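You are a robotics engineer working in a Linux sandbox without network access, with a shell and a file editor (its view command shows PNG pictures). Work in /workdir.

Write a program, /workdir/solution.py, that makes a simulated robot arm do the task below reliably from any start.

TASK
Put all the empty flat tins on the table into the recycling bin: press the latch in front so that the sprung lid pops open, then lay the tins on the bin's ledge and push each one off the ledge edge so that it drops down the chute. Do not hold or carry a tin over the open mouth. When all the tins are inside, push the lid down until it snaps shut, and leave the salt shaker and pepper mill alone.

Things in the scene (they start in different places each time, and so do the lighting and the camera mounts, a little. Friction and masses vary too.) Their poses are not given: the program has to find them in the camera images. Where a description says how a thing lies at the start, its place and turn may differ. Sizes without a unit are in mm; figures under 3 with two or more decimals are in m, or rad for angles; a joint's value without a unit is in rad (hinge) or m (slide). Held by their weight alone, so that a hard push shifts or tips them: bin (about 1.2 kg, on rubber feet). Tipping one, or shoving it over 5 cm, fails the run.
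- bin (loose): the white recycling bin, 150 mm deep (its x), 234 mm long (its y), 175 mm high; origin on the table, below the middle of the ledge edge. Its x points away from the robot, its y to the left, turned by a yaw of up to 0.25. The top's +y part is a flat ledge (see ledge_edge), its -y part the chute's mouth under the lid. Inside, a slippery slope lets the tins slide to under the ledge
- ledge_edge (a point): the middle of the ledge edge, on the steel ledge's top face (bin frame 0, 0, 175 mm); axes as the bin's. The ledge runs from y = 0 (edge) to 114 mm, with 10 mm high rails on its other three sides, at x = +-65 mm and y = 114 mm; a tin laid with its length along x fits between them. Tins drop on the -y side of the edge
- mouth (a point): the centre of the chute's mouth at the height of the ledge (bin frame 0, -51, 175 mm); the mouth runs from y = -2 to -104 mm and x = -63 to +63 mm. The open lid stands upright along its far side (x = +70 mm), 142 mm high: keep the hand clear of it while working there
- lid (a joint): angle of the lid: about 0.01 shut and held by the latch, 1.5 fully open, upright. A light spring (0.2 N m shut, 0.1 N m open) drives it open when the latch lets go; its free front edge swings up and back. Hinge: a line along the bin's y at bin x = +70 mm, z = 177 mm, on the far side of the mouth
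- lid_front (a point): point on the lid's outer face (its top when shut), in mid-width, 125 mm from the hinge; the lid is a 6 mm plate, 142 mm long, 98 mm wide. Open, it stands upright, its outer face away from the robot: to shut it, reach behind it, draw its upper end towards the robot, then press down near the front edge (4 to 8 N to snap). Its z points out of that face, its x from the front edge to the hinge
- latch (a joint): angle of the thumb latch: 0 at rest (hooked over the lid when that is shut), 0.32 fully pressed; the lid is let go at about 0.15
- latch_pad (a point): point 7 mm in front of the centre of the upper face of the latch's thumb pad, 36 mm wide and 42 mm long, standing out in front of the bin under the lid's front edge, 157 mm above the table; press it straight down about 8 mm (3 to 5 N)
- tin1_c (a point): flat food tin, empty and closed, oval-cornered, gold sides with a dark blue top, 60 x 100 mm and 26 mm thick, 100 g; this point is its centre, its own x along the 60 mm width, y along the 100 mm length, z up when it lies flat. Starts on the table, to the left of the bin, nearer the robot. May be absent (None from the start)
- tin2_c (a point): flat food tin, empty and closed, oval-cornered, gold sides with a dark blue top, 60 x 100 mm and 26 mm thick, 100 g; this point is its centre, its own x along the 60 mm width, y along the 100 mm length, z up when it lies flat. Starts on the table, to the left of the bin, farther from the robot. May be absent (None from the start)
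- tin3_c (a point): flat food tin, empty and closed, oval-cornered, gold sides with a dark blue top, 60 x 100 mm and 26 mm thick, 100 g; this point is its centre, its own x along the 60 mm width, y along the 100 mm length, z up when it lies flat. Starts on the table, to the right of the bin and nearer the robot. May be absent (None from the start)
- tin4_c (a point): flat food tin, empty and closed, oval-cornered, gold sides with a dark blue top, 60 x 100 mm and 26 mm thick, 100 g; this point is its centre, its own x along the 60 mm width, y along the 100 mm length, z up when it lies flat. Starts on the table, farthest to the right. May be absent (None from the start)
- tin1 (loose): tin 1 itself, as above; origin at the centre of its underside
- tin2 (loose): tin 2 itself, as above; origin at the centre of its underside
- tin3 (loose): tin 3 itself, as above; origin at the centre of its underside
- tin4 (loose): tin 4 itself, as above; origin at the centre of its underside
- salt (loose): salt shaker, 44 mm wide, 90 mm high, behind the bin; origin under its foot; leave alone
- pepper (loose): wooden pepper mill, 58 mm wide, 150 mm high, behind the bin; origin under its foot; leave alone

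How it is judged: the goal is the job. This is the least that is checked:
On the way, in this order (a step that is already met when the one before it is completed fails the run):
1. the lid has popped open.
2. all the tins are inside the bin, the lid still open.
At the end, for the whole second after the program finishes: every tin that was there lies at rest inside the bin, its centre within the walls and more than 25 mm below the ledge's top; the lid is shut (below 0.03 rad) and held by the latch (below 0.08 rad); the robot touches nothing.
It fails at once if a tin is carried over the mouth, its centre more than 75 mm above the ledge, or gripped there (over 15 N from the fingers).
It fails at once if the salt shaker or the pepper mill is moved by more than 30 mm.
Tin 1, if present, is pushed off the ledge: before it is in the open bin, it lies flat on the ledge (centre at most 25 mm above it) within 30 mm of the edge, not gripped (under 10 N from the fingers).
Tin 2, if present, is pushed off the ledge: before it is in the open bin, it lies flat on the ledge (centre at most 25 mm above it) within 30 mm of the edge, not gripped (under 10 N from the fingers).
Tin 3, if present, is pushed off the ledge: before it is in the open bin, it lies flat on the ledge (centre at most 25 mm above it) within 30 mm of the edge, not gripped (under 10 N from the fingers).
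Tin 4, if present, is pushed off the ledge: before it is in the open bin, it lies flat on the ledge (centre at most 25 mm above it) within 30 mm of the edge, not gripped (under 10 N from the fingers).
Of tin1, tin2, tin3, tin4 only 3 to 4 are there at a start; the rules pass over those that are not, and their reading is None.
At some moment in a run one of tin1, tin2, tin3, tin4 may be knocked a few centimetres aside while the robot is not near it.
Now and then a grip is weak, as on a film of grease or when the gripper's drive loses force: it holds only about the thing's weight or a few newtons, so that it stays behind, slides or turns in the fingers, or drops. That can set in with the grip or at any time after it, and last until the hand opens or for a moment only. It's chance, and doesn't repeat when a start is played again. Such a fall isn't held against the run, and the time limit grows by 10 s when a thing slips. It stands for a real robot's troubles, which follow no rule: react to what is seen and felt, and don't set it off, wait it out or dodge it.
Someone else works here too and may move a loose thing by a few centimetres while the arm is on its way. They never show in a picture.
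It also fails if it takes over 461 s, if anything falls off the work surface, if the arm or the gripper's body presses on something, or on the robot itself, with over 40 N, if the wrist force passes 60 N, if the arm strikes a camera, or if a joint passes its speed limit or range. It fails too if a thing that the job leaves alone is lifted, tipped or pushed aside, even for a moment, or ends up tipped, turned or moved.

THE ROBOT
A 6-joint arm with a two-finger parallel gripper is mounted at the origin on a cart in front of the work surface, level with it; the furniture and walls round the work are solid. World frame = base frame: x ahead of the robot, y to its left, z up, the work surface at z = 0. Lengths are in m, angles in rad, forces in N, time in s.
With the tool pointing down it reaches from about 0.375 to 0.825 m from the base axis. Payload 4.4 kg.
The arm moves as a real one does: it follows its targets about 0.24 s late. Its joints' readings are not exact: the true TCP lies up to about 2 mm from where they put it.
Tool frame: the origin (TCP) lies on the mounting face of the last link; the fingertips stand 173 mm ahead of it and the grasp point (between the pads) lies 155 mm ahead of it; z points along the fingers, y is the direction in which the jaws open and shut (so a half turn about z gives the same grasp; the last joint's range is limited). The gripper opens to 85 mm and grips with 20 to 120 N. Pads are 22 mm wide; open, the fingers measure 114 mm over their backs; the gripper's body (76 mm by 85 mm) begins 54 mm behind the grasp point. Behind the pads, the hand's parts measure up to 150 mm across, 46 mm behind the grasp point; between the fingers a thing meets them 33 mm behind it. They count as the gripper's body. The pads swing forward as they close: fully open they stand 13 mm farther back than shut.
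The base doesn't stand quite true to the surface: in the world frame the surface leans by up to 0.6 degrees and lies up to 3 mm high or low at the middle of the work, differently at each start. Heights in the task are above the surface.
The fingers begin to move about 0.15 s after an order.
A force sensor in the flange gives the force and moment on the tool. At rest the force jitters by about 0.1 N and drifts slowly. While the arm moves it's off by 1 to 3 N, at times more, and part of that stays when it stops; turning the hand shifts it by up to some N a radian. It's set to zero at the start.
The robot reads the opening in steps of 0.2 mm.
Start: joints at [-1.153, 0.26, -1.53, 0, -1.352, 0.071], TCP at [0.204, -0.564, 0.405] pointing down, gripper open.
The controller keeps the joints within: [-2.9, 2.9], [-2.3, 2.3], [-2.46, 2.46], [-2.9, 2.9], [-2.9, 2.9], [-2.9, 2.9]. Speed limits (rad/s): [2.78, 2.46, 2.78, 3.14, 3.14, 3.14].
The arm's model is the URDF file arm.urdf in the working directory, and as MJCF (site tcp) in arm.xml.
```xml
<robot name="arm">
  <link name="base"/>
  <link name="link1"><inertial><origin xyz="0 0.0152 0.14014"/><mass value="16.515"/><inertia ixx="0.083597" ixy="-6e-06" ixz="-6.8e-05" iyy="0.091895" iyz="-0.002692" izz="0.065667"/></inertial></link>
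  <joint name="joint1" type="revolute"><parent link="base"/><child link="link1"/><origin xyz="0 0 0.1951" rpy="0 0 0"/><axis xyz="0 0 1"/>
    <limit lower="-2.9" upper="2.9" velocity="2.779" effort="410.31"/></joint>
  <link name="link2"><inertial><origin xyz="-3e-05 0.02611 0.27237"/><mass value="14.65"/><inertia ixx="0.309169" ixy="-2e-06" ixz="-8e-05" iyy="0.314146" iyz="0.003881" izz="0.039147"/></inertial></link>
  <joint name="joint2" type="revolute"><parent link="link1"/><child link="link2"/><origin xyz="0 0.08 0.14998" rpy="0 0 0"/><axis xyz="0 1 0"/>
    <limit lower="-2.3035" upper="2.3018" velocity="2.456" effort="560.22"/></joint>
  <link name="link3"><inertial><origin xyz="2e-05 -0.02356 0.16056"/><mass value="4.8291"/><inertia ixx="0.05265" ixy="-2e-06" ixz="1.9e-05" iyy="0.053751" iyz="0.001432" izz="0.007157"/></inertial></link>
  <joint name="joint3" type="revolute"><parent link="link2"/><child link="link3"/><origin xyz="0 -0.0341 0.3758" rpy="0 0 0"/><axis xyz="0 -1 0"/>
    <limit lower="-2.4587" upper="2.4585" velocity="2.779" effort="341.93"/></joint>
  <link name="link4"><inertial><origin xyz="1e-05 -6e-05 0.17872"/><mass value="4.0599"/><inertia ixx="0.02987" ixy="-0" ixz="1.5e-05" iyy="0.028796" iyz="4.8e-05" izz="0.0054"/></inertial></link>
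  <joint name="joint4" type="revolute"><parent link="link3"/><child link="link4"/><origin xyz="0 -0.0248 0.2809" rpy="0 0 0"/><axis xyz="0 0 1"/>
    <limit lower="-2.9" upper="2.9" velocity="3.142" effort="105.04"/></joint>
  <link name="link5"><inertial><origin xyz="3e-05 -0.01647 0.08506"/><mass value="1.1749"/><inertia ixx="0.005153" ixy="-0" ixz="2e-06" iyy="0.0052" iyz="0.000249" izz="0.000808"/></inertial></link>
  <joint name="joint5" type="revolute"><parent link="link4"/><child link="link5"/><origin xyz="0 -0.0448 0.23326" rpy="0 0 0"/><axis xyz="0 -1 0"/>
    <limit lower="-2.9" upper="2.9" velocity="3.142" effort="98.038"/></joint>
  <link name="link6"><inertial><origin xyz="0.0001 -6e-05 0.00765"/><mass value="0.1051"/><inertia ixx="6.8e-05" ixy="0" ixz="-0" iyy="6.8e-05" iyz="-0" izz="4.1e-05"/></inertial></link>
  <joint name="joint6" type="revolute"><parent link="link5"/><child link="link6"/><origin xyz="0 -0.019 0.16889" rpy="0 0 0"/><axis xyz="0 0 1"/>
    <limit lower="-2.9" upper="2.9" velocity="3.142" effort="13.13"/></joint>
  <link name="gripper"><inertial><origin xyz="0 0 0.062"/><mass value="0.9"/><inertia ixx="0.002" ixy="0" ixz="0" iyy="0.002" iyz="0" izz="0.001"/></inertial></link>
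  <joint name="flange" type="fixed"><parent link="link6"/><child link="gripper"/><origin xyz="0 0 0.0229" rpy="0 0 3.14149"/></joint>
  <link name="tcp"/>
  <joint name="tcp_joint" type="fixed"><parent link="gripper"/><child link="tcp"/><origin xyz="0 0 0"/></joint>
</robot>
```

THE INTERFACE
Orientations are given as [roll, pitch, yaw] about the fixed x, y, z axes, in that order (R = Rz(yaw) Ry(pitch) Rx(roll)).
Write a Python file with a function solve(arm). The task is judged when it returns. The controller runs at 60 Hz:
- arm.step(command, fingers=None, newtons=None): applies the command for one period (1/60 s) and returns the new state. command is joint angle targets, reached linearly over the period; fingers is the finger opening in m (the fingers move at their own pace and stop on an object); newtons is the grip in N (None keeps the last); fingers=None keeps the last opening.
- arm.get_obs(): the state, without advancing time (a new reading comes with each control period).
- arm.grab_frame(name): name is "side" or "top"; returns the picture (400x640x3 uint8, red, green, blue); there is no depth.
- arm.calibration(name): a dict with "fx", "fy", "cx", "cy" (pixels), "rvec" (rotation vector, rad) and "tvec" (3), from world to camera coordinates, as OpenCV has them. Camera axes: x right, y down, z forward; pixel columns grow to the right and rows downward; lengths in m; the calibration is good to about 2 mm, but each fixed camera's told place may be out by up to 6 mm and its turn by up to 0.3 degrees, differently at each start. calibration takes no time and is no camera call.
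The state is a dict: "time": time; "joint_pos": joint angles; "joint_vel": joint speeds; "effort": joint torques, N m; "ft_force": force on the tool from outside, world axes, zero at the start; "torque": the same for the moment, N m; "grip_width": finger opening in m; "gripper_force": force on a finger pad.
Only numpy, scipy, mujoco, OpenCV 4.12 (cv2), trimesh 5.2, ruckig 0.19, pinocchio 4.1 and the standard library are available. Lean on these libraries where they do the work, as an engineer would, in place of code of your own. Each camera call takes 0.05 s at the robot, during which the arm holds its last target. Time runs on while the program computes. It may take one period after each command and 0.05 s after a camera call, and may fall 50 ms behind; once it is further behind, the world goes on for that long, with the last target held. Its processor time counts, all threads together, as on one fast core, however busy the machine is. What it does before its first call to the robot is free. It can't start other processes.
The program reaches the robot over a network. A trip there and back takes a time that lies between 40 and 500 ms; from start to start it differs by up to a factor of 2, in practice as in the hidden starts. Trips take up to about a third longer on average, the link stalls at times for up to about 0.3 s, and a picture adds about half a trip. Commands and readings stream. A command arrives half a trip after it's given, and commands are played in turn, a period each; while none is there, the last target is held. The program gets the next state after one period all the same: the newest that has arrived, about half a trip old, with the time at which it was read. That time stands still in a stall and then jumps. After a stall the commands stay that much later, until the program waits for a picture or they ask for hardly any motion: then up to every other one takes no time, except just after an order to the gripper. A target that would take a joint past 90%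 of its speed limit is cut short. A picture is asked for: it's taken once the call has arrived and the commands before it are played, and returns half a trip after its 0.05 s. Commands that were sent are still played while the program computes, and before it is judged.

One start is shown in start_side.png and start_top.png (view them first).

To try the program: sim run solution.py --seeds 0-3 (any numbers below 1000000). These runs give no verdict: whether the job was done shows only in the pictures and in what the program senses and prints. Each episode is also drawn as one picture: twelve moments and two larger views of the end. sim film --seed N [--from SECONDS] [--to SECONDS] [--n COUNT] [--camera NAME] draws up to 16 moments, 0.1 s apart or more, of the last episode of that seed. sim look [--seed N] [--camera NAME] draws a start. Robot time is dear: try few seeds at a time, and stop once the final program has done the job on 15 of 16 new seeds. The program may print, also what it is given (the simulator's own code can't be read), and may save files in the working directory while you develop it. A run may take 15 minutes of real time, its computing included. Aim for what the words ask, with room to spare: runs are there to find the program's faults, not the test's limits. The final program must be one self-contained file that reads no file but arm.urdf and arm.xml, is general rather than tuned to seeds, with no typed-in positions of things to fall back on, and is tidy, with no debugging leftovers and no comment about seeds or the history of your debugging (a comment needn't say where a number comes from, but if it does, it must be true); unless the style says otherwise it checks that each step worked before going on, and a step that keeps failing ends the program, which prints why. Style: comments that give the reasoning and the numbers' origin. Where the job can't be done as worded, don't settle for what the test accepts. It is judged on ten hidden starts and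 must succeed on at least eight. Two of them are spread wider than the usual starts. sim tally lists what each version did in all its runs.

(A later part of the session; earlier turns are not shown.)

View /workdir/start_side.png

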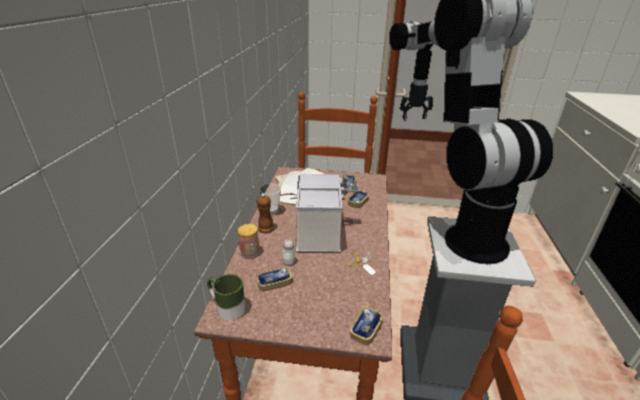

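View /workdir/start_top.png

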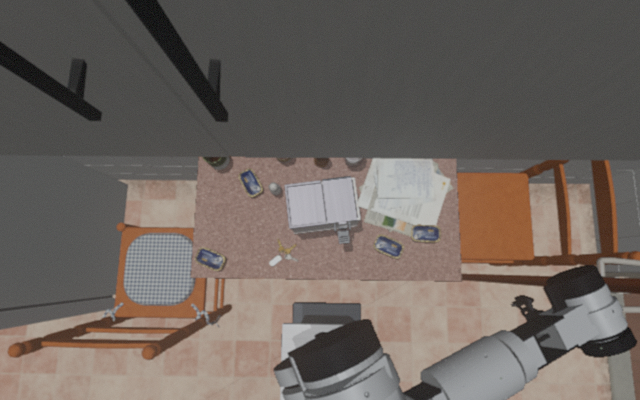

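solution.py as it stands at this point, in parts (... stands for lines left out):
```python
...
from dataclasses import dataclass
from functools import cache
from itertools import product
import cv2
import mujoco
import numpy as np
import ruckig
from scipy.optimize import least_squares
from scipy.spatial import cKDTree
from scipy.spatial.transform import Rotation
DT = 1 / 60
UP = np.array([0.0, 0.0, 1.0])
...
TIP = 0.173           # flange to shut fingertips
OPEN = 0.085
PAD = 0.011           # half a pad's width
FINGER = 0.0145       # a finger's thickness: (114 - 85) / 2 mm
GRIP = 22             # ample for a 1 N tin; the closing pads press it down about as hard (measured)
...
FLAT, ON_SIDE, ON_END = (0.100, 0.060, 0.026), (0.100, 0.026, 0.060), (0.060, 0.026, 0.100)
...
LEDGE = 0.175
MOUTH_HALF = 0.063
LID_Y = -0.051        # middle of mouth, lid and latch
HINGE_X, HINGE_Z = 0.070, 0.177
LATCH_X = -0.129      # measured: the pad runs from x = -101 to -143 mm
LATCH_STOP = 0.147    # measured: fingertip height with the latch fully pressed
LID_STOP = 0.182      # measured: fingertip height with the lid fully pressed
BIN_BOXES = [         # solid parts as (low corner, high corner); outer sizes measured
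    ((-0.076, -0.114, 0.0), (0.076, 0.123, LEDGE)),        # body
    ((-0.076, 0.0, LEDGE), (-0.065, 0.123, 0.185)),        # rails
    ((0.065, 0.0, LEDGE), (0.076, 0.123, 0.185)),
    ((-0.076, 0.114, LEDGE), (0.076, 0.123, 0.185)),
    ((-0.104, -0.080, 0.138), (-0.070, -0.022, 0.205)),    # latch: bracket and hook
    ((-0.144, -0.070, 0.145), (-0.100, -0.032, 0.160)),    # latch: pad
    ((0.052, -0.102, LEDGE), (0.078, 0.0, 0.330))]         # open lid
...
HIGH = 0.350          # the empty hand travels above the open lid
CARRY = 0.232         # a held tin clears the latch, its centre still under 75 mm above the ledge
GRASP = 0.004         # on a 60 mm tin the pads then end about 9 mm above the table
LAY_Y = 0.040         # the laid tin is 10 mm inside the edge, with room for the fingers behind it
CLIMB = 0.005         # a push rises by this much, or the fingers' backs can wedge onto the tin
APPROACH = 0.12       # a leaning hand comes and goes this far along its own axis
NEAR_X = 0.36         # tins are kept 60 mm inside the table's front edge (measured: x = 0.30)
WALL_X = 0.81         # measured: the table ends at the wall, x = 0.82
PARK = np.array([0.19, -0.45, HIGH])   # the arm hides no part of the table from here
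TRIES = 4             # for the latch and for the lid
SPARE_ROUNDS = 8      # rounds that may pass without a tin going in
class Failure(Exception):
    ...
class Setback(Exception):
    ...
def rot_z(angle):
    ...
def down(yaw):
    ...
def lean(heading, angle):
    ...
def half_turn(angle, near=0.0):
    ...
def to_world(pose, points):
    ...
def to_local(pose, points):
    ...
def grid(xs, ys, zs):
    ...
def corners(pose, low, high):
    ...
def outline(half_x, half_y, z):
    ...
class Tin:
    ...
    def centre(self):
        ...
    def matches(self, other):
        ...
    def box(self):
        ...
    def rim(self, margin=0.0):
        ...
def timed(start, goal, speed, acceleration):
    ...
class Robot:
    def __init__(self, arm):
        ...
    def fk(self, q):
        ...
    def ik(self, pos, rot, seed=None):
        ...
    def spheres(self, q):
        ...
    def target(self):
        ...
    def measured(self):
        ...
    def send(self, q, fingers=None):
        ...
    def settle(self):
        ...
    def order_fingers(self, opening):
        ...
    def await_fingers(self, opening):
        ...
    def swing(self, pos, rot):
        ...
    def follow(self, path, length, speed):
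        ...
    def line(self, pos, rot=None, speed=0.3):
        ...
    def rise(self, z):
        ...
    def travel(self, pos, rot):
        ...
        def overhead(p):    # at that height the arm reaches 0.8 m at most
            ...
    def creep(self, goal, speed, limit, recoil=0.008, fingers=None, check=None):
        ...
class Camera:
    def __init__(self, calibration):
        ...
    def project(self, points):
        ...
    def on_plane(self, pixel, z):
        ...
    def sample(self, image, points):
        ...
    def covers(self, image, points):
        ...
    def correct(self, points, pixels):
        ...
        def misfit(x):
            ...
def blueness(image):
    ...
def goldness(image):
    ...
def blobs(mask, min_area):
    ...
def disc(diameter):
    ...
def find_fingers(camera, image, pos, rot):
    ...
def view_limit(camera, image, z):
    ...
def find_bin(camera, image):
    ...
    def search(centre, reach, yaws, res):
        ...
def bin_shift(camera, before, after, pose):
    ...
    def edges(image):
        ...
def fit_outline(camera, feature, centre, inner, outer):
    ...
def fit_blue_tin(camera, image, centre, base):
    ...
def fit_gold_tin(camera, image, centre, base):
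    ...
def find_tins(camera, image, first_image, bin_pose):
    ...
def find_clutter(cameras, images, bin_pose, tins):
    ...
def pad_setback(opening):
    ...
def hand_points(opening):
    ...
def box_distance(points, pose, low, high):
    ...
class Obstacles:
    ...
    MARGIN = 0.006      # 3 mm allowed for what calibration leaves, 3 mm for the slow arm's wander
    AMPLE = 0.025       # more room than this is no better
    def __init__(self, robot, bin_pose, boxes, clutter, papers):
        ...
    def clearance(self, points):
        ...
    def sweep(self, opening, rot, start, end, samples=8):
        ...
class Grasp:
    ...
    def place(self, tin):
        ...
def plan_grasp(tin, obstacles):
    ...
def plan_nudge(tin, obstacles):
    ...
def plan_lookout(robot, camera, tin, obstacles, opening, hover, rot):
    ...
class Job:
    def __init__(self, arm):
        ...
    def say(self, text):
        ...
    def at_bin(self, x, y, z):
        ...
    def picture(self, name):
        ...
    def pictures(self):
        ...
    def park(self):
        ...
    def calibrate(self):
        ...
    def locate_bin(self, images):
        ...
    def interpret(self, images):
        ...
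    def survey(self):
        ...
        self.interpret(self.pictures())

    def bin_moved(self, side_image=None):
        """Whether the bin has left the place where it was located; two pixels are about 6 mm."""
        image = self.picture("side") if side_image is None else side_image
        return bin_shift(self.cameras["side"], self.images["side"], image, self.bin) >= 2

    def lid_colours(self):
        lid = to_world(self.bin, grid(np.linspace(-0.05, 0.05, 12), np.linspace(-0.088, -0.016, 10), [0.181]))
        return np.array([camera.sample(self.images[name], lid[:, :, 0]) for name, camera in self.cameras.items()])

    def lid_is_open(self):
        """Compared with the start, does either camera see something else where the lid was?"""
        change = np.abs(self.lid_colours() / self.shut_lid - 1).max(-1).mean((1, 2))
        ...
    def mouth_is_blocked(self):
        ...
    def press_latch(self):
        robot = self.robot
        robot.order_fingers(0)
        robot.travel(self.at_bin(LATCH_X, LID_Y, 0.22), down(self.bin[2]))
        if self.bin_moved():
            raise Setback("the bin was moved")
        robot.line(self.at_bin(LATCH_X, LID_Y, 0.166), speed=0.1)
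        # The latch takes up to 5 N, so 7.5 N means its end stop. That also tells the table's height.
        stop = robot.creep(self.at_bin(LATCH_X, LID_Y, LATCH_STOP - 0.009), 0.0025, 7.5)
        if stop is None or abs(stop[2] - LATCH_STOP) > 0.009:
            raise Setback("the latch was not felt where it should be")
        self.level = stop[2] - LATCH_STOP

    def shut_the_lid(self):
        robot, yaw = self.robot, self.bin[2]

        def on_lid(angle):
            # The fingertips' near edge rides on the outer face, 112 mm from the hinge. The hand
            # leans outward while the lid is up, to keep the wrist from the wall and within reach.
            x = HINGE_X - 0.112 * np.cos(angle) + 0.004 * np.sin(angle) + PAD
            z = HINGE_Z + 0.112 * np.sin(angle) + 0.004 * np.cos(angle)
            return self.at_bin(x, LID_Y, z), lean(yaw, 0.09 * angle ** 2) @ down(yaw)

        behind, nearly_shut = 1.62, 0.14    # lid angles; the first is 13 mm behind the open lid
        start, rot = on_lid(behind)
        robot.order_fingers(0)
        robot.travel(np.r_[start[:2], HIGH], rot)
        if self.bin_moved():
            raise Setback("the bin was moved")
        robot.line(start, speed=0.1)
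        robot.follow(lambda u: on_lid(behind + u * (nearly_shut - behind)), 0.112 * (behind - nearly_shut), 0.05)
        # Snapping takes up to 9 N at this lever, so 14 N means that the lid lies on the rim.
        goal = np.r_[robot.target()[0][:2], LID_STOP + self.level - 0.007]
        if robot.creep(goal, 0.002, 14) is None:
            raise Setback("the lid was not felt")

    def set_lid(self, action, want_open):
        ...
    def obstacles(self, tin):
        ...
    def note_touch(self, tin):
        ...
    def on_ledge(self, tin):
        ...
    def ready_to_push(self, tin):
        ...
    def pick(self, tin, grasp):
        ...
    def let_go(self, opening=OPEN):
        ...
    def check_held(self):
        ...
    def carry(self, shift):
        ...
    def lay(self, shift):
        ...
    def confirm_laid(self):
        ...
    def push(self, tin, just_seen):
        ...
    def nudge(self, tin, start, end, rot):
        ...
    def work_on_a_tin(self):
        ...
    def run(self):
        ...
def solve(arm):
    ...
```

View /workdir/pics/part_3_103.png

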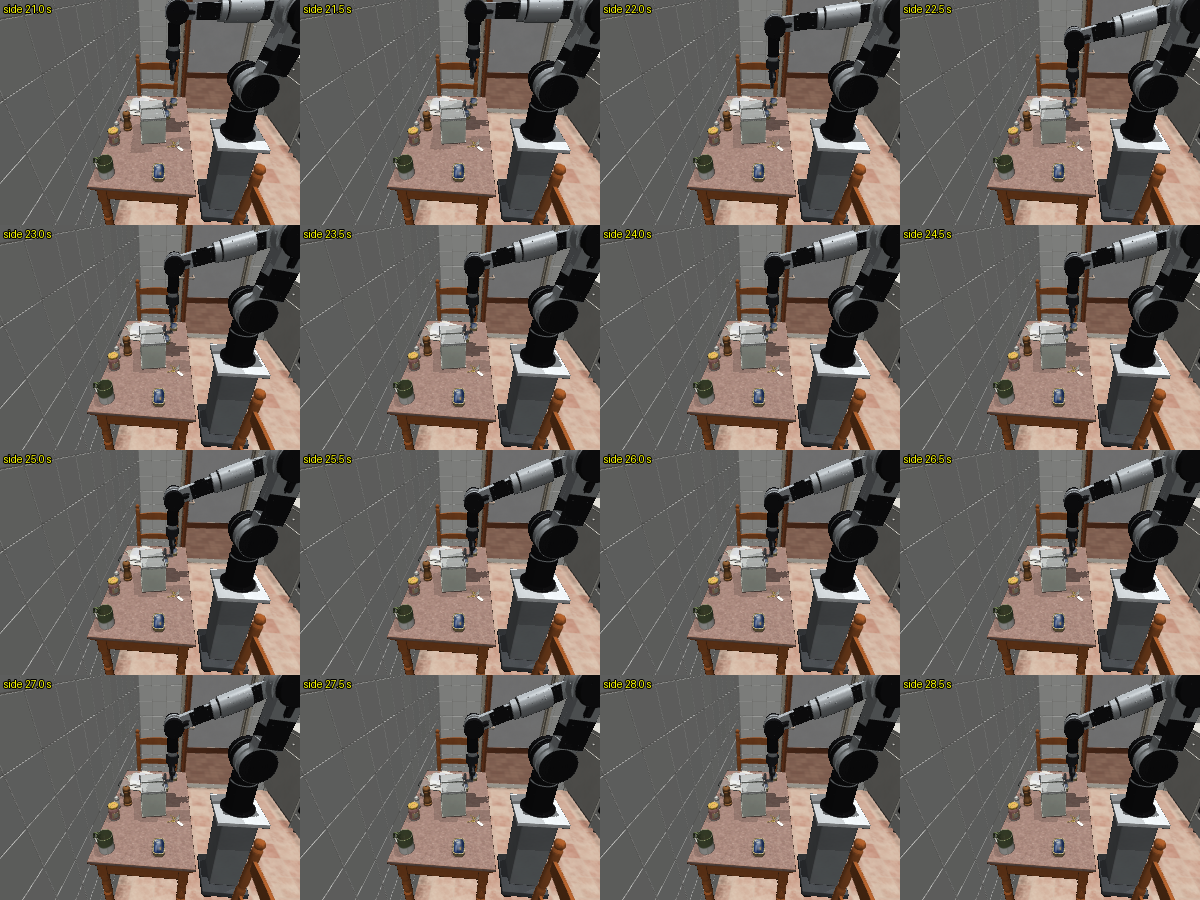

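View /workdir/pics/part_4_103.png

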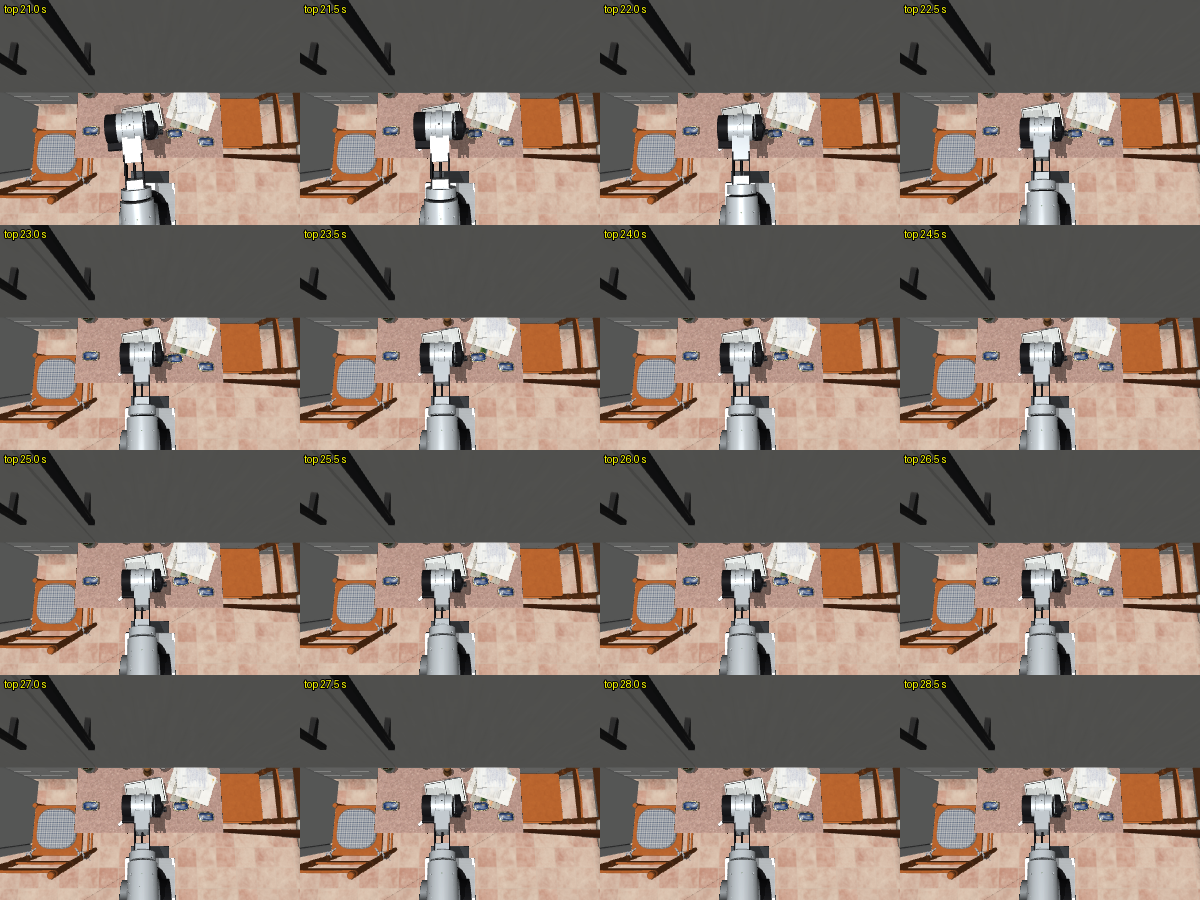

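```bash
cd /workdir && cp solution.py data/solution_v12.py && python - <<'E'
s=open('solution.py').read()
def rep(a,b,n=1):
    global s
    assert s.count(a)==n,(a,s.count(a))
    s=s.replace(a,b)
rep('''    def lid_colours(self):
''','''    def check_bin(self):
        if self.bin_moved():
            raise Setback("the bin was moved")

    def lid_colours(self):
''')
rep('''        robot.travel(self.at_bin(LATCH_X, LID_Y, 0.22), down(self.bin[2]))
        if self.bin_moved():
            raise Setback("the bin was moved")
        robot.line(self.at_bin(LATCH_X, LID_Y, 0.166), speed=0.1)
''','''        # If the bin is moved meanwhile, a finger dropping onto the pad could strike the hook. So come
        # down well in front and slide in 11 mm above the pad: touched from the side, the bin gives way.
        front, z = np.clip(NEAR_X - self.bin[0], LATCH_X - 0.045, LATCH_X - 0.005), 0.168
        robot.travel(self.at_bin(front, LID_Y, z), down(self.bin[2]))
        self.check_bin()
        if robot.creep(self.at_bin(LATCH_X, LID_Y, z), 0.015, 5) is not None:
            raise Setback("the fingers met something on the way to the latch")
        self.check_bin()
''')
rep('''        self.level = stop[2] - LATCH_STOP
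''','''        self.check_bin()        # the pressed pad slopes, so its height counts only at the planned spot
        self.level = stop[2] - LATCH_STOP
''')
rep('''        robot.travel(np.r_[start[:2], HIGH], rot)
        if self.bin_moved():
            raise Setback("the bin was moved")
        robot.line(start, speed=0.1)
''','''        robot.travel(np.r_[start[:2], HIGH], rot)
        self.check_bin()
        robot.line(start, speed=0.1)
        self.check_bin()
''')
rep('''            if self.bin_moved():
                raise Setback("the bin was moved")
            robot.line(self.at_bin(x, y, LEDGE + FLAT[2] + 0.004), speed=0.08)
''','''            self.check_bin()
            robot.line(self.at_bin(x, y, LEDGE + FLAT[2] + 0.004), speed=0.08)
''')
open('solution.py','w').write(s)
E
python - <<'E'
import numpy as np, solution as S, mujoco
class A:
    def get_obs(s): return {"joint_pos":np.zeros(6)}
r=S.Robot(A())
for x in (0.30,0.32,0.34,0.36,0.38):
  for y in (-0.1,0,0.1):
    print(x,y,[None if (q:=r.ik(np.array([x,y,z]),S.down(0.25))) is None else np.round(q[[1,2,4]],2).tolist() for z in (0.168,0.35)])
E
awk 'length>120' solution.py
```

```text
0.3 -0.1 [[-0.5, -2.35, -1.29], [-0.56, -2.03, -1.67]]
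0.3 0 [[-0.56, -2.39, -1.31], [-0.6, -2.06, -1.69]]
0.3 0.1 [[-0.5, -2.35, -1.29], [-0.56, -2.03, -1.67]]
0.32 -0.1 [[-0.43, -2.31, -1.27], [-0.5, -1.99, -1.65]]
0.32 0 [[-0.49, -2.34, -1.29], [-0.54, -2.02, -1.66]]
0.32 0.1 [[-0.43, -2.31, -1.27], [-0.5, -1.99, -1.65]]
0.34 -0.1 [[-0.37, -2.26, -1.25], [-0.44, -1.96, -1.63]]
0.34 0 [[-0.42, -2.3, -1.26], [-0.49, -1.98, -1.64]]
0.34 0.1 [[-0.37, -2.26, -1.25], [-0.44, -1.96, -1.63]]
0.36 -0.1 [[-0.31, -2.22, -1.23], [-0.39, -1.92, -1.61]]
0.36 0 [[-0.35, -2.25, -1.24], [-0.43, -1.94, -1.62]]
0.36 0.1 [[-0.31, -2.22, -1.23], [-0.39, -1.92, -1.61]]
0.38 -0.1 [[-0.25, -2.17, -1.22], [-0.33, -1.88, -1.6]]
0.38 0 [[-0.29, -2.2, -1.23], [-0.37, -1.9, -1.61]]
0.38 0.1 [[-0.25, -2.17, -1.22], [-0.33, -1.88, -1.6]]
```

```bash
cd /workdir && sim run solution.py --seeds 104-107 2>&1 | tee f2.txt
```

```text
seed 104: ran (261.27 s, 4.63 s of it while the program computed)
  peaks (forces smoothed over 0.04 s; joint_speed as a share of its limit): {'wrist_N': 23.72, 'joint_speed': 0.43}; upsets: ['tin1 knocked at 29.1 s']
  printed:
      14.2 s  top camera: fingers seen 3 times
      14.2 s  side camera: fingers seen 2 times
      17.4 s  bin at [ 0.561  0.096 -0.184], 3 tins
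      41.4 s  the lid is open
      96.2 s  tins left: 2
      96.2 s  no room to grip a tin as it lies: pushing it clear
     125.9 s  tins left: 2
     179.4 s  tins left: 1
     234.8 s  tins left: 0
     258.9 s  the lid is shut
     258.9 s  done
seed 105: ran (280.17 s, 4.78 s of it while the program computed)
  peaks (forces smoothed over 0.04 s; joint_speed as a share of its limit): {'wrist_N': 24.28, 'joint_speed': 0.47}; upsets: ['tin2 knocked at 29.2 s', 'tin1 was moved 29 mm at 105.2 s']
  printed:
      14.7 s  top camera: fingers seen 3 times
      14.7 s  side camera: fingers seen 2 times
      17.9 s  bin at [ 0.614  0.123 -0.   ], 3 tins
      44.7 s  the lid is open
     100.0 s  tins left: 2
     100.0 s  no room to grip a tin as it lies: pushing it clear
     111.3 s  the fingers met something on the way down
     118.4 s  tins left: 2
     118.4 s  no room to grip a tin as it lies: pushing it clear
     144.3 s  tins left: 2
     198.0 s  tins left: 1
     252.9 s  tins left: 0
     277.7 s  the lid is shut
     277.7 s  done
seed 106: ran (248.97 s, 3.47 s of it while the program computed)
  peaks (forces smoothed over 0.04 s; joint_speed as a share of its limit): {'wrist_N': 21.09, 'joint_speed': 0.43}; upsets: ['tin1 knocked at 45.1 s']
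  printed:
      16.1 s  top camera: fingers seen 3 times
      16.1 s  side camera: fingers seen 1 times
      19.6 s  bin at [ 0.566  0.019 -0.016], 3 tins
      47.7 s  the lid is open
     104.5 s  tins left: 2
     163.2 s  tins left: 1
     221.5 s  tins left: 0
     246.3 s  the lid is shut
     246.3 s  done
seed 107: ran (287.61 s, 4.37 s of it while the program computed)
  peaks (forces smoothed over 0.04 s; joint_speed as a share of its limit): {'wrist_N': 22.96, 'joint_speed': 0.43}; upsets: ['tin2 knocked at 51.3 s']
  printed:
      14.0 s  top camera: fingers seen 3 times
      14.0 s  side camera: fingers seen 2 times
      17.2 s  bin at [0.57  0.148 0.12 ], 4 tins
      40.6 s  the lid is open
      96.6 s  tins left: 3
     152.4 s  tins left: 2
     206.8 s  tins left: 1
     261.0 s  tins left: 0
     285.3 s  the lid is shut
     285.3 s  done
seed 104 drawn, picture: /workdir/pics/film_33_104.png
seed 105 drawn, picture: /workdir/pics/film_33_105.png
seed 106 drawn, picture: /workdir/pics/film_33_106.png
seed 107 drawn, picture: /workdir/pics/film_33_107.png
4 run
```

View /workdir/pics/film_33_104.png

View /workdir/pics/film_33_105.png

View /workdir/pics/film_33_106.png

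View /workdir/pics/film_33_107.png

```bash
cd /workdir && sim tally | tail -3; sim film --seed 105 --from 102 --to 117 --n 16 --camera side
```

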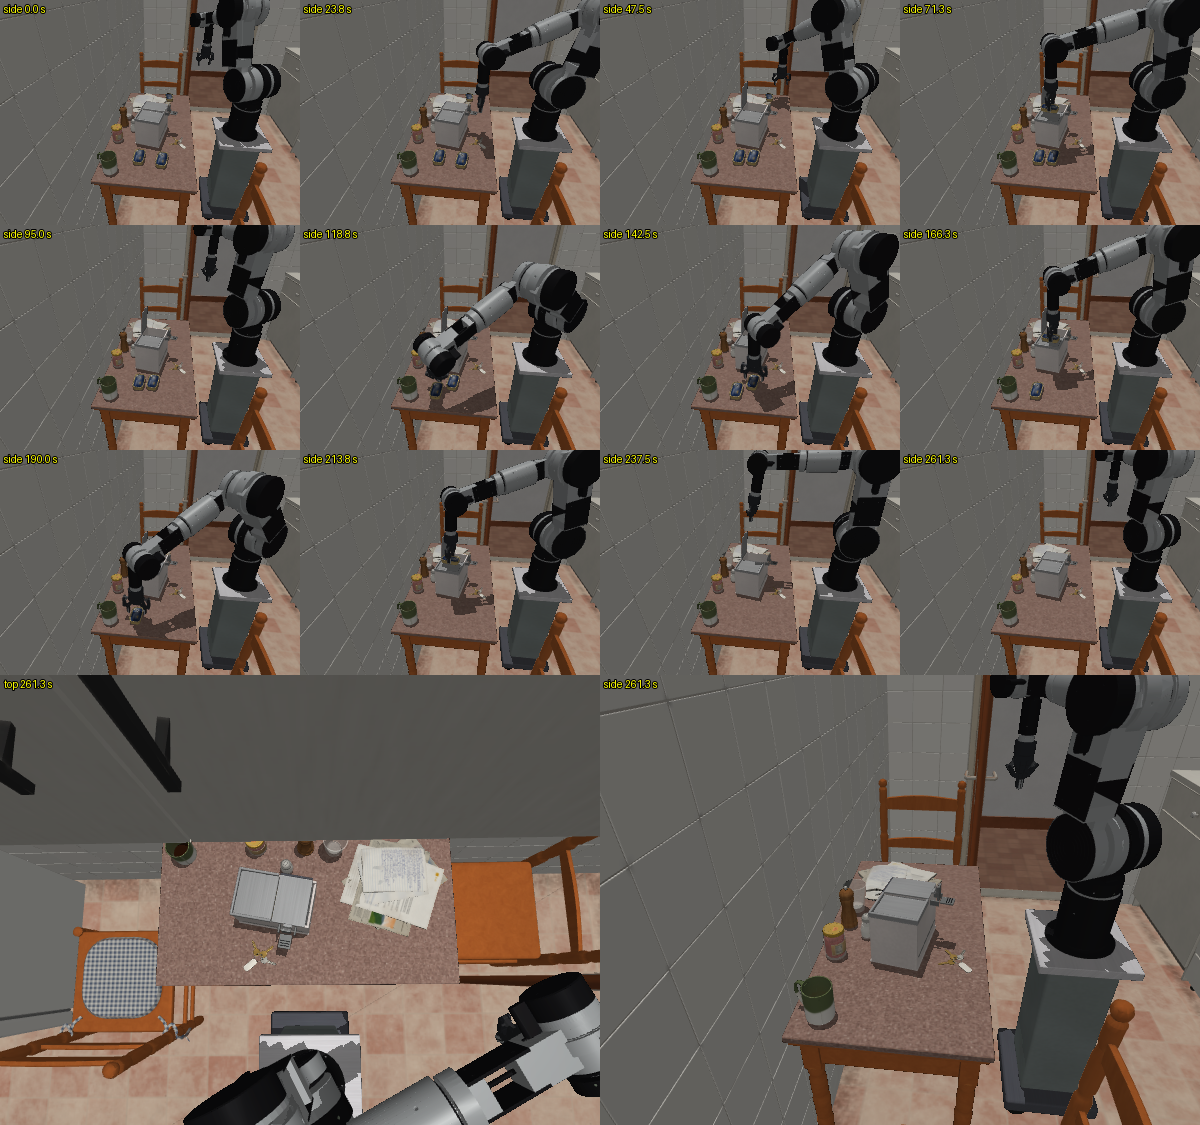

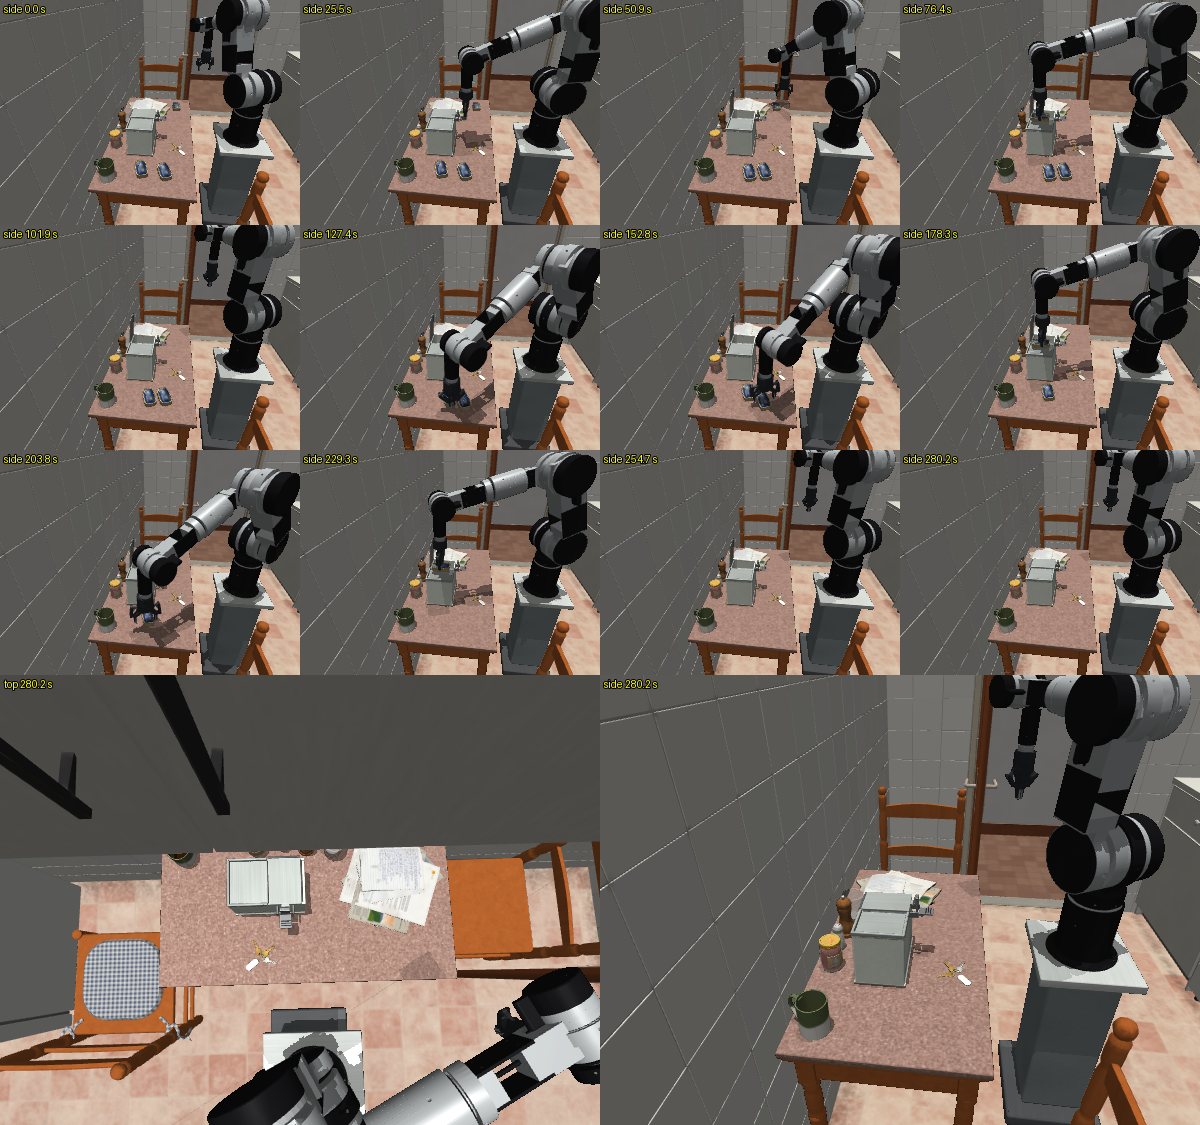

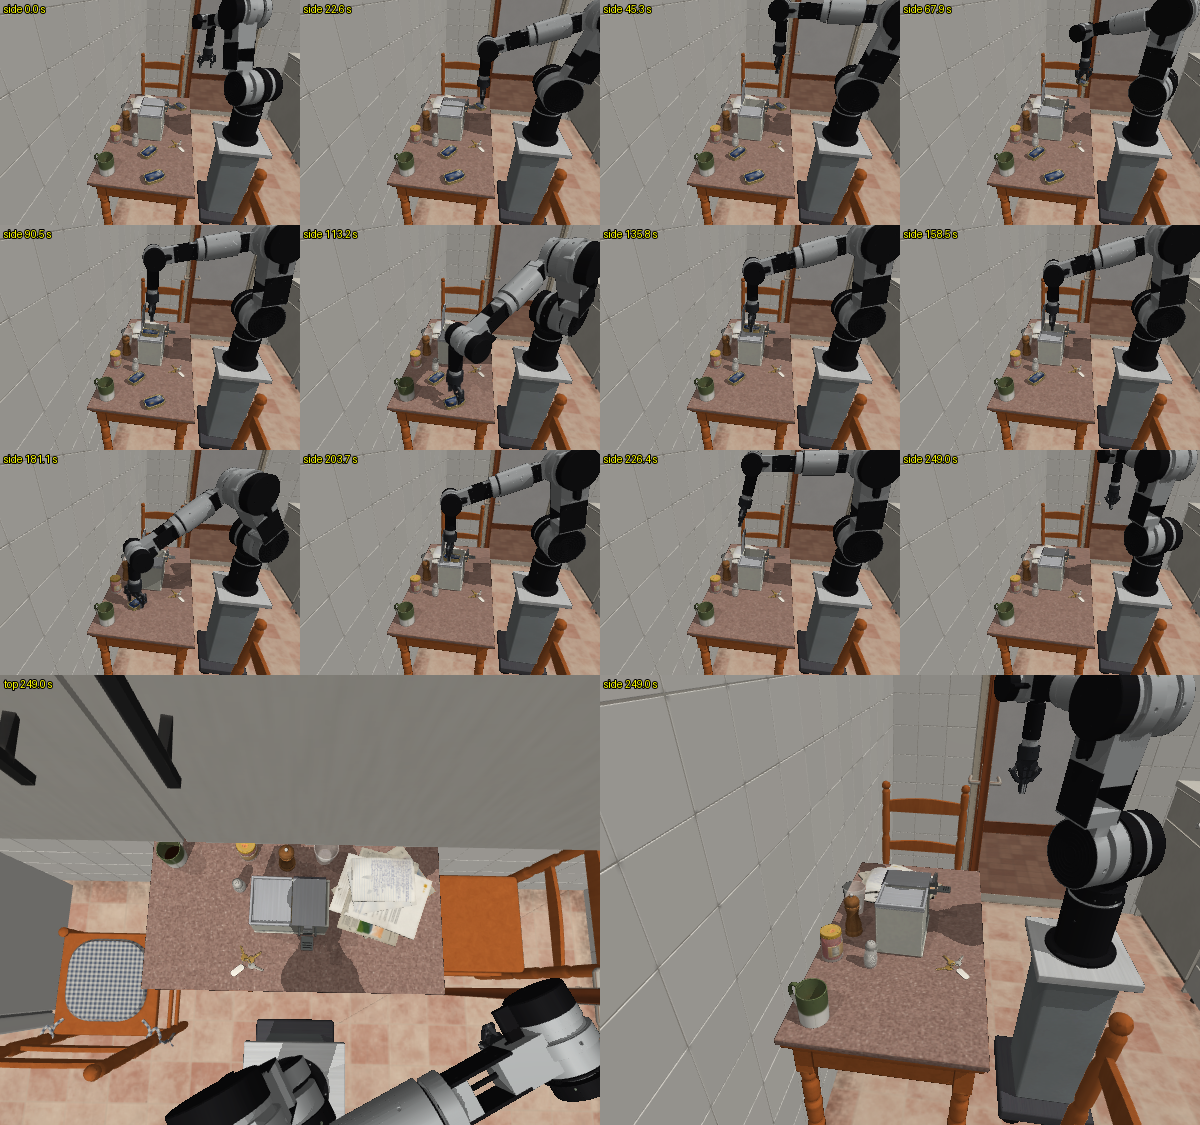

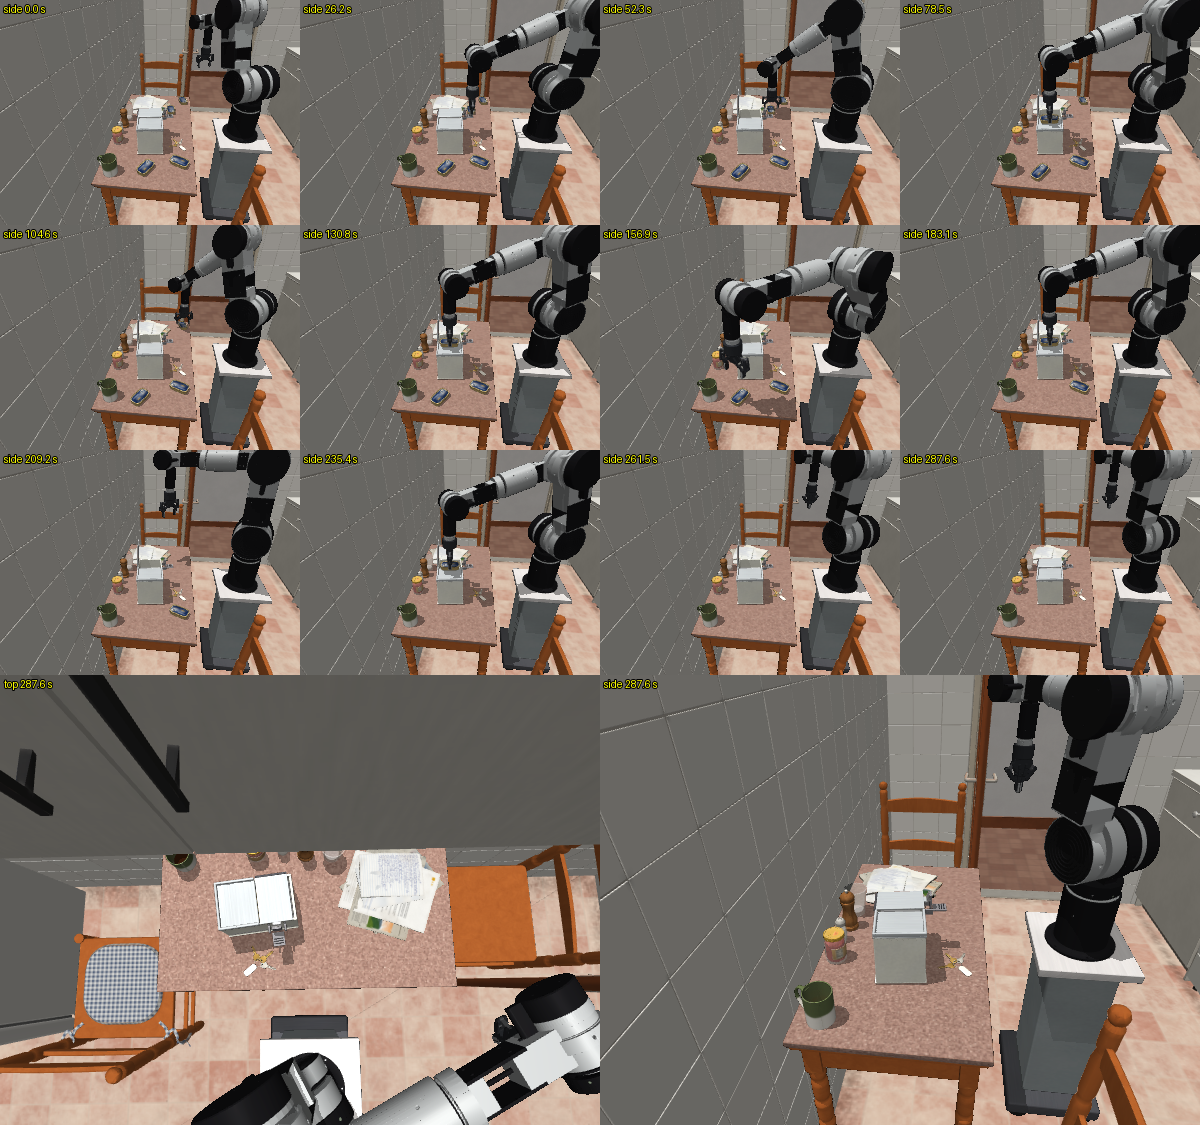

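```text
version 11, fault.py: 2 runs, on seeds 8,10; peak wrist force 22 N, highest fall 78 mm, largest shift of a thing to be left alone 0 mm
version 12, solution.py: 4 runs, on seeds 100-103; peak wrist force 27 N, highest fall 80 mm, largest shift of a thing to be left alone 0 mm
version 13, solution.py as it stands: 4 runs, on seeds 104-107; peak wrist force 24 N, highest fall 81 mm, largest shift of a thing to be left alone 0 mm
picture: /workdir/pics/part_5_105.png
```

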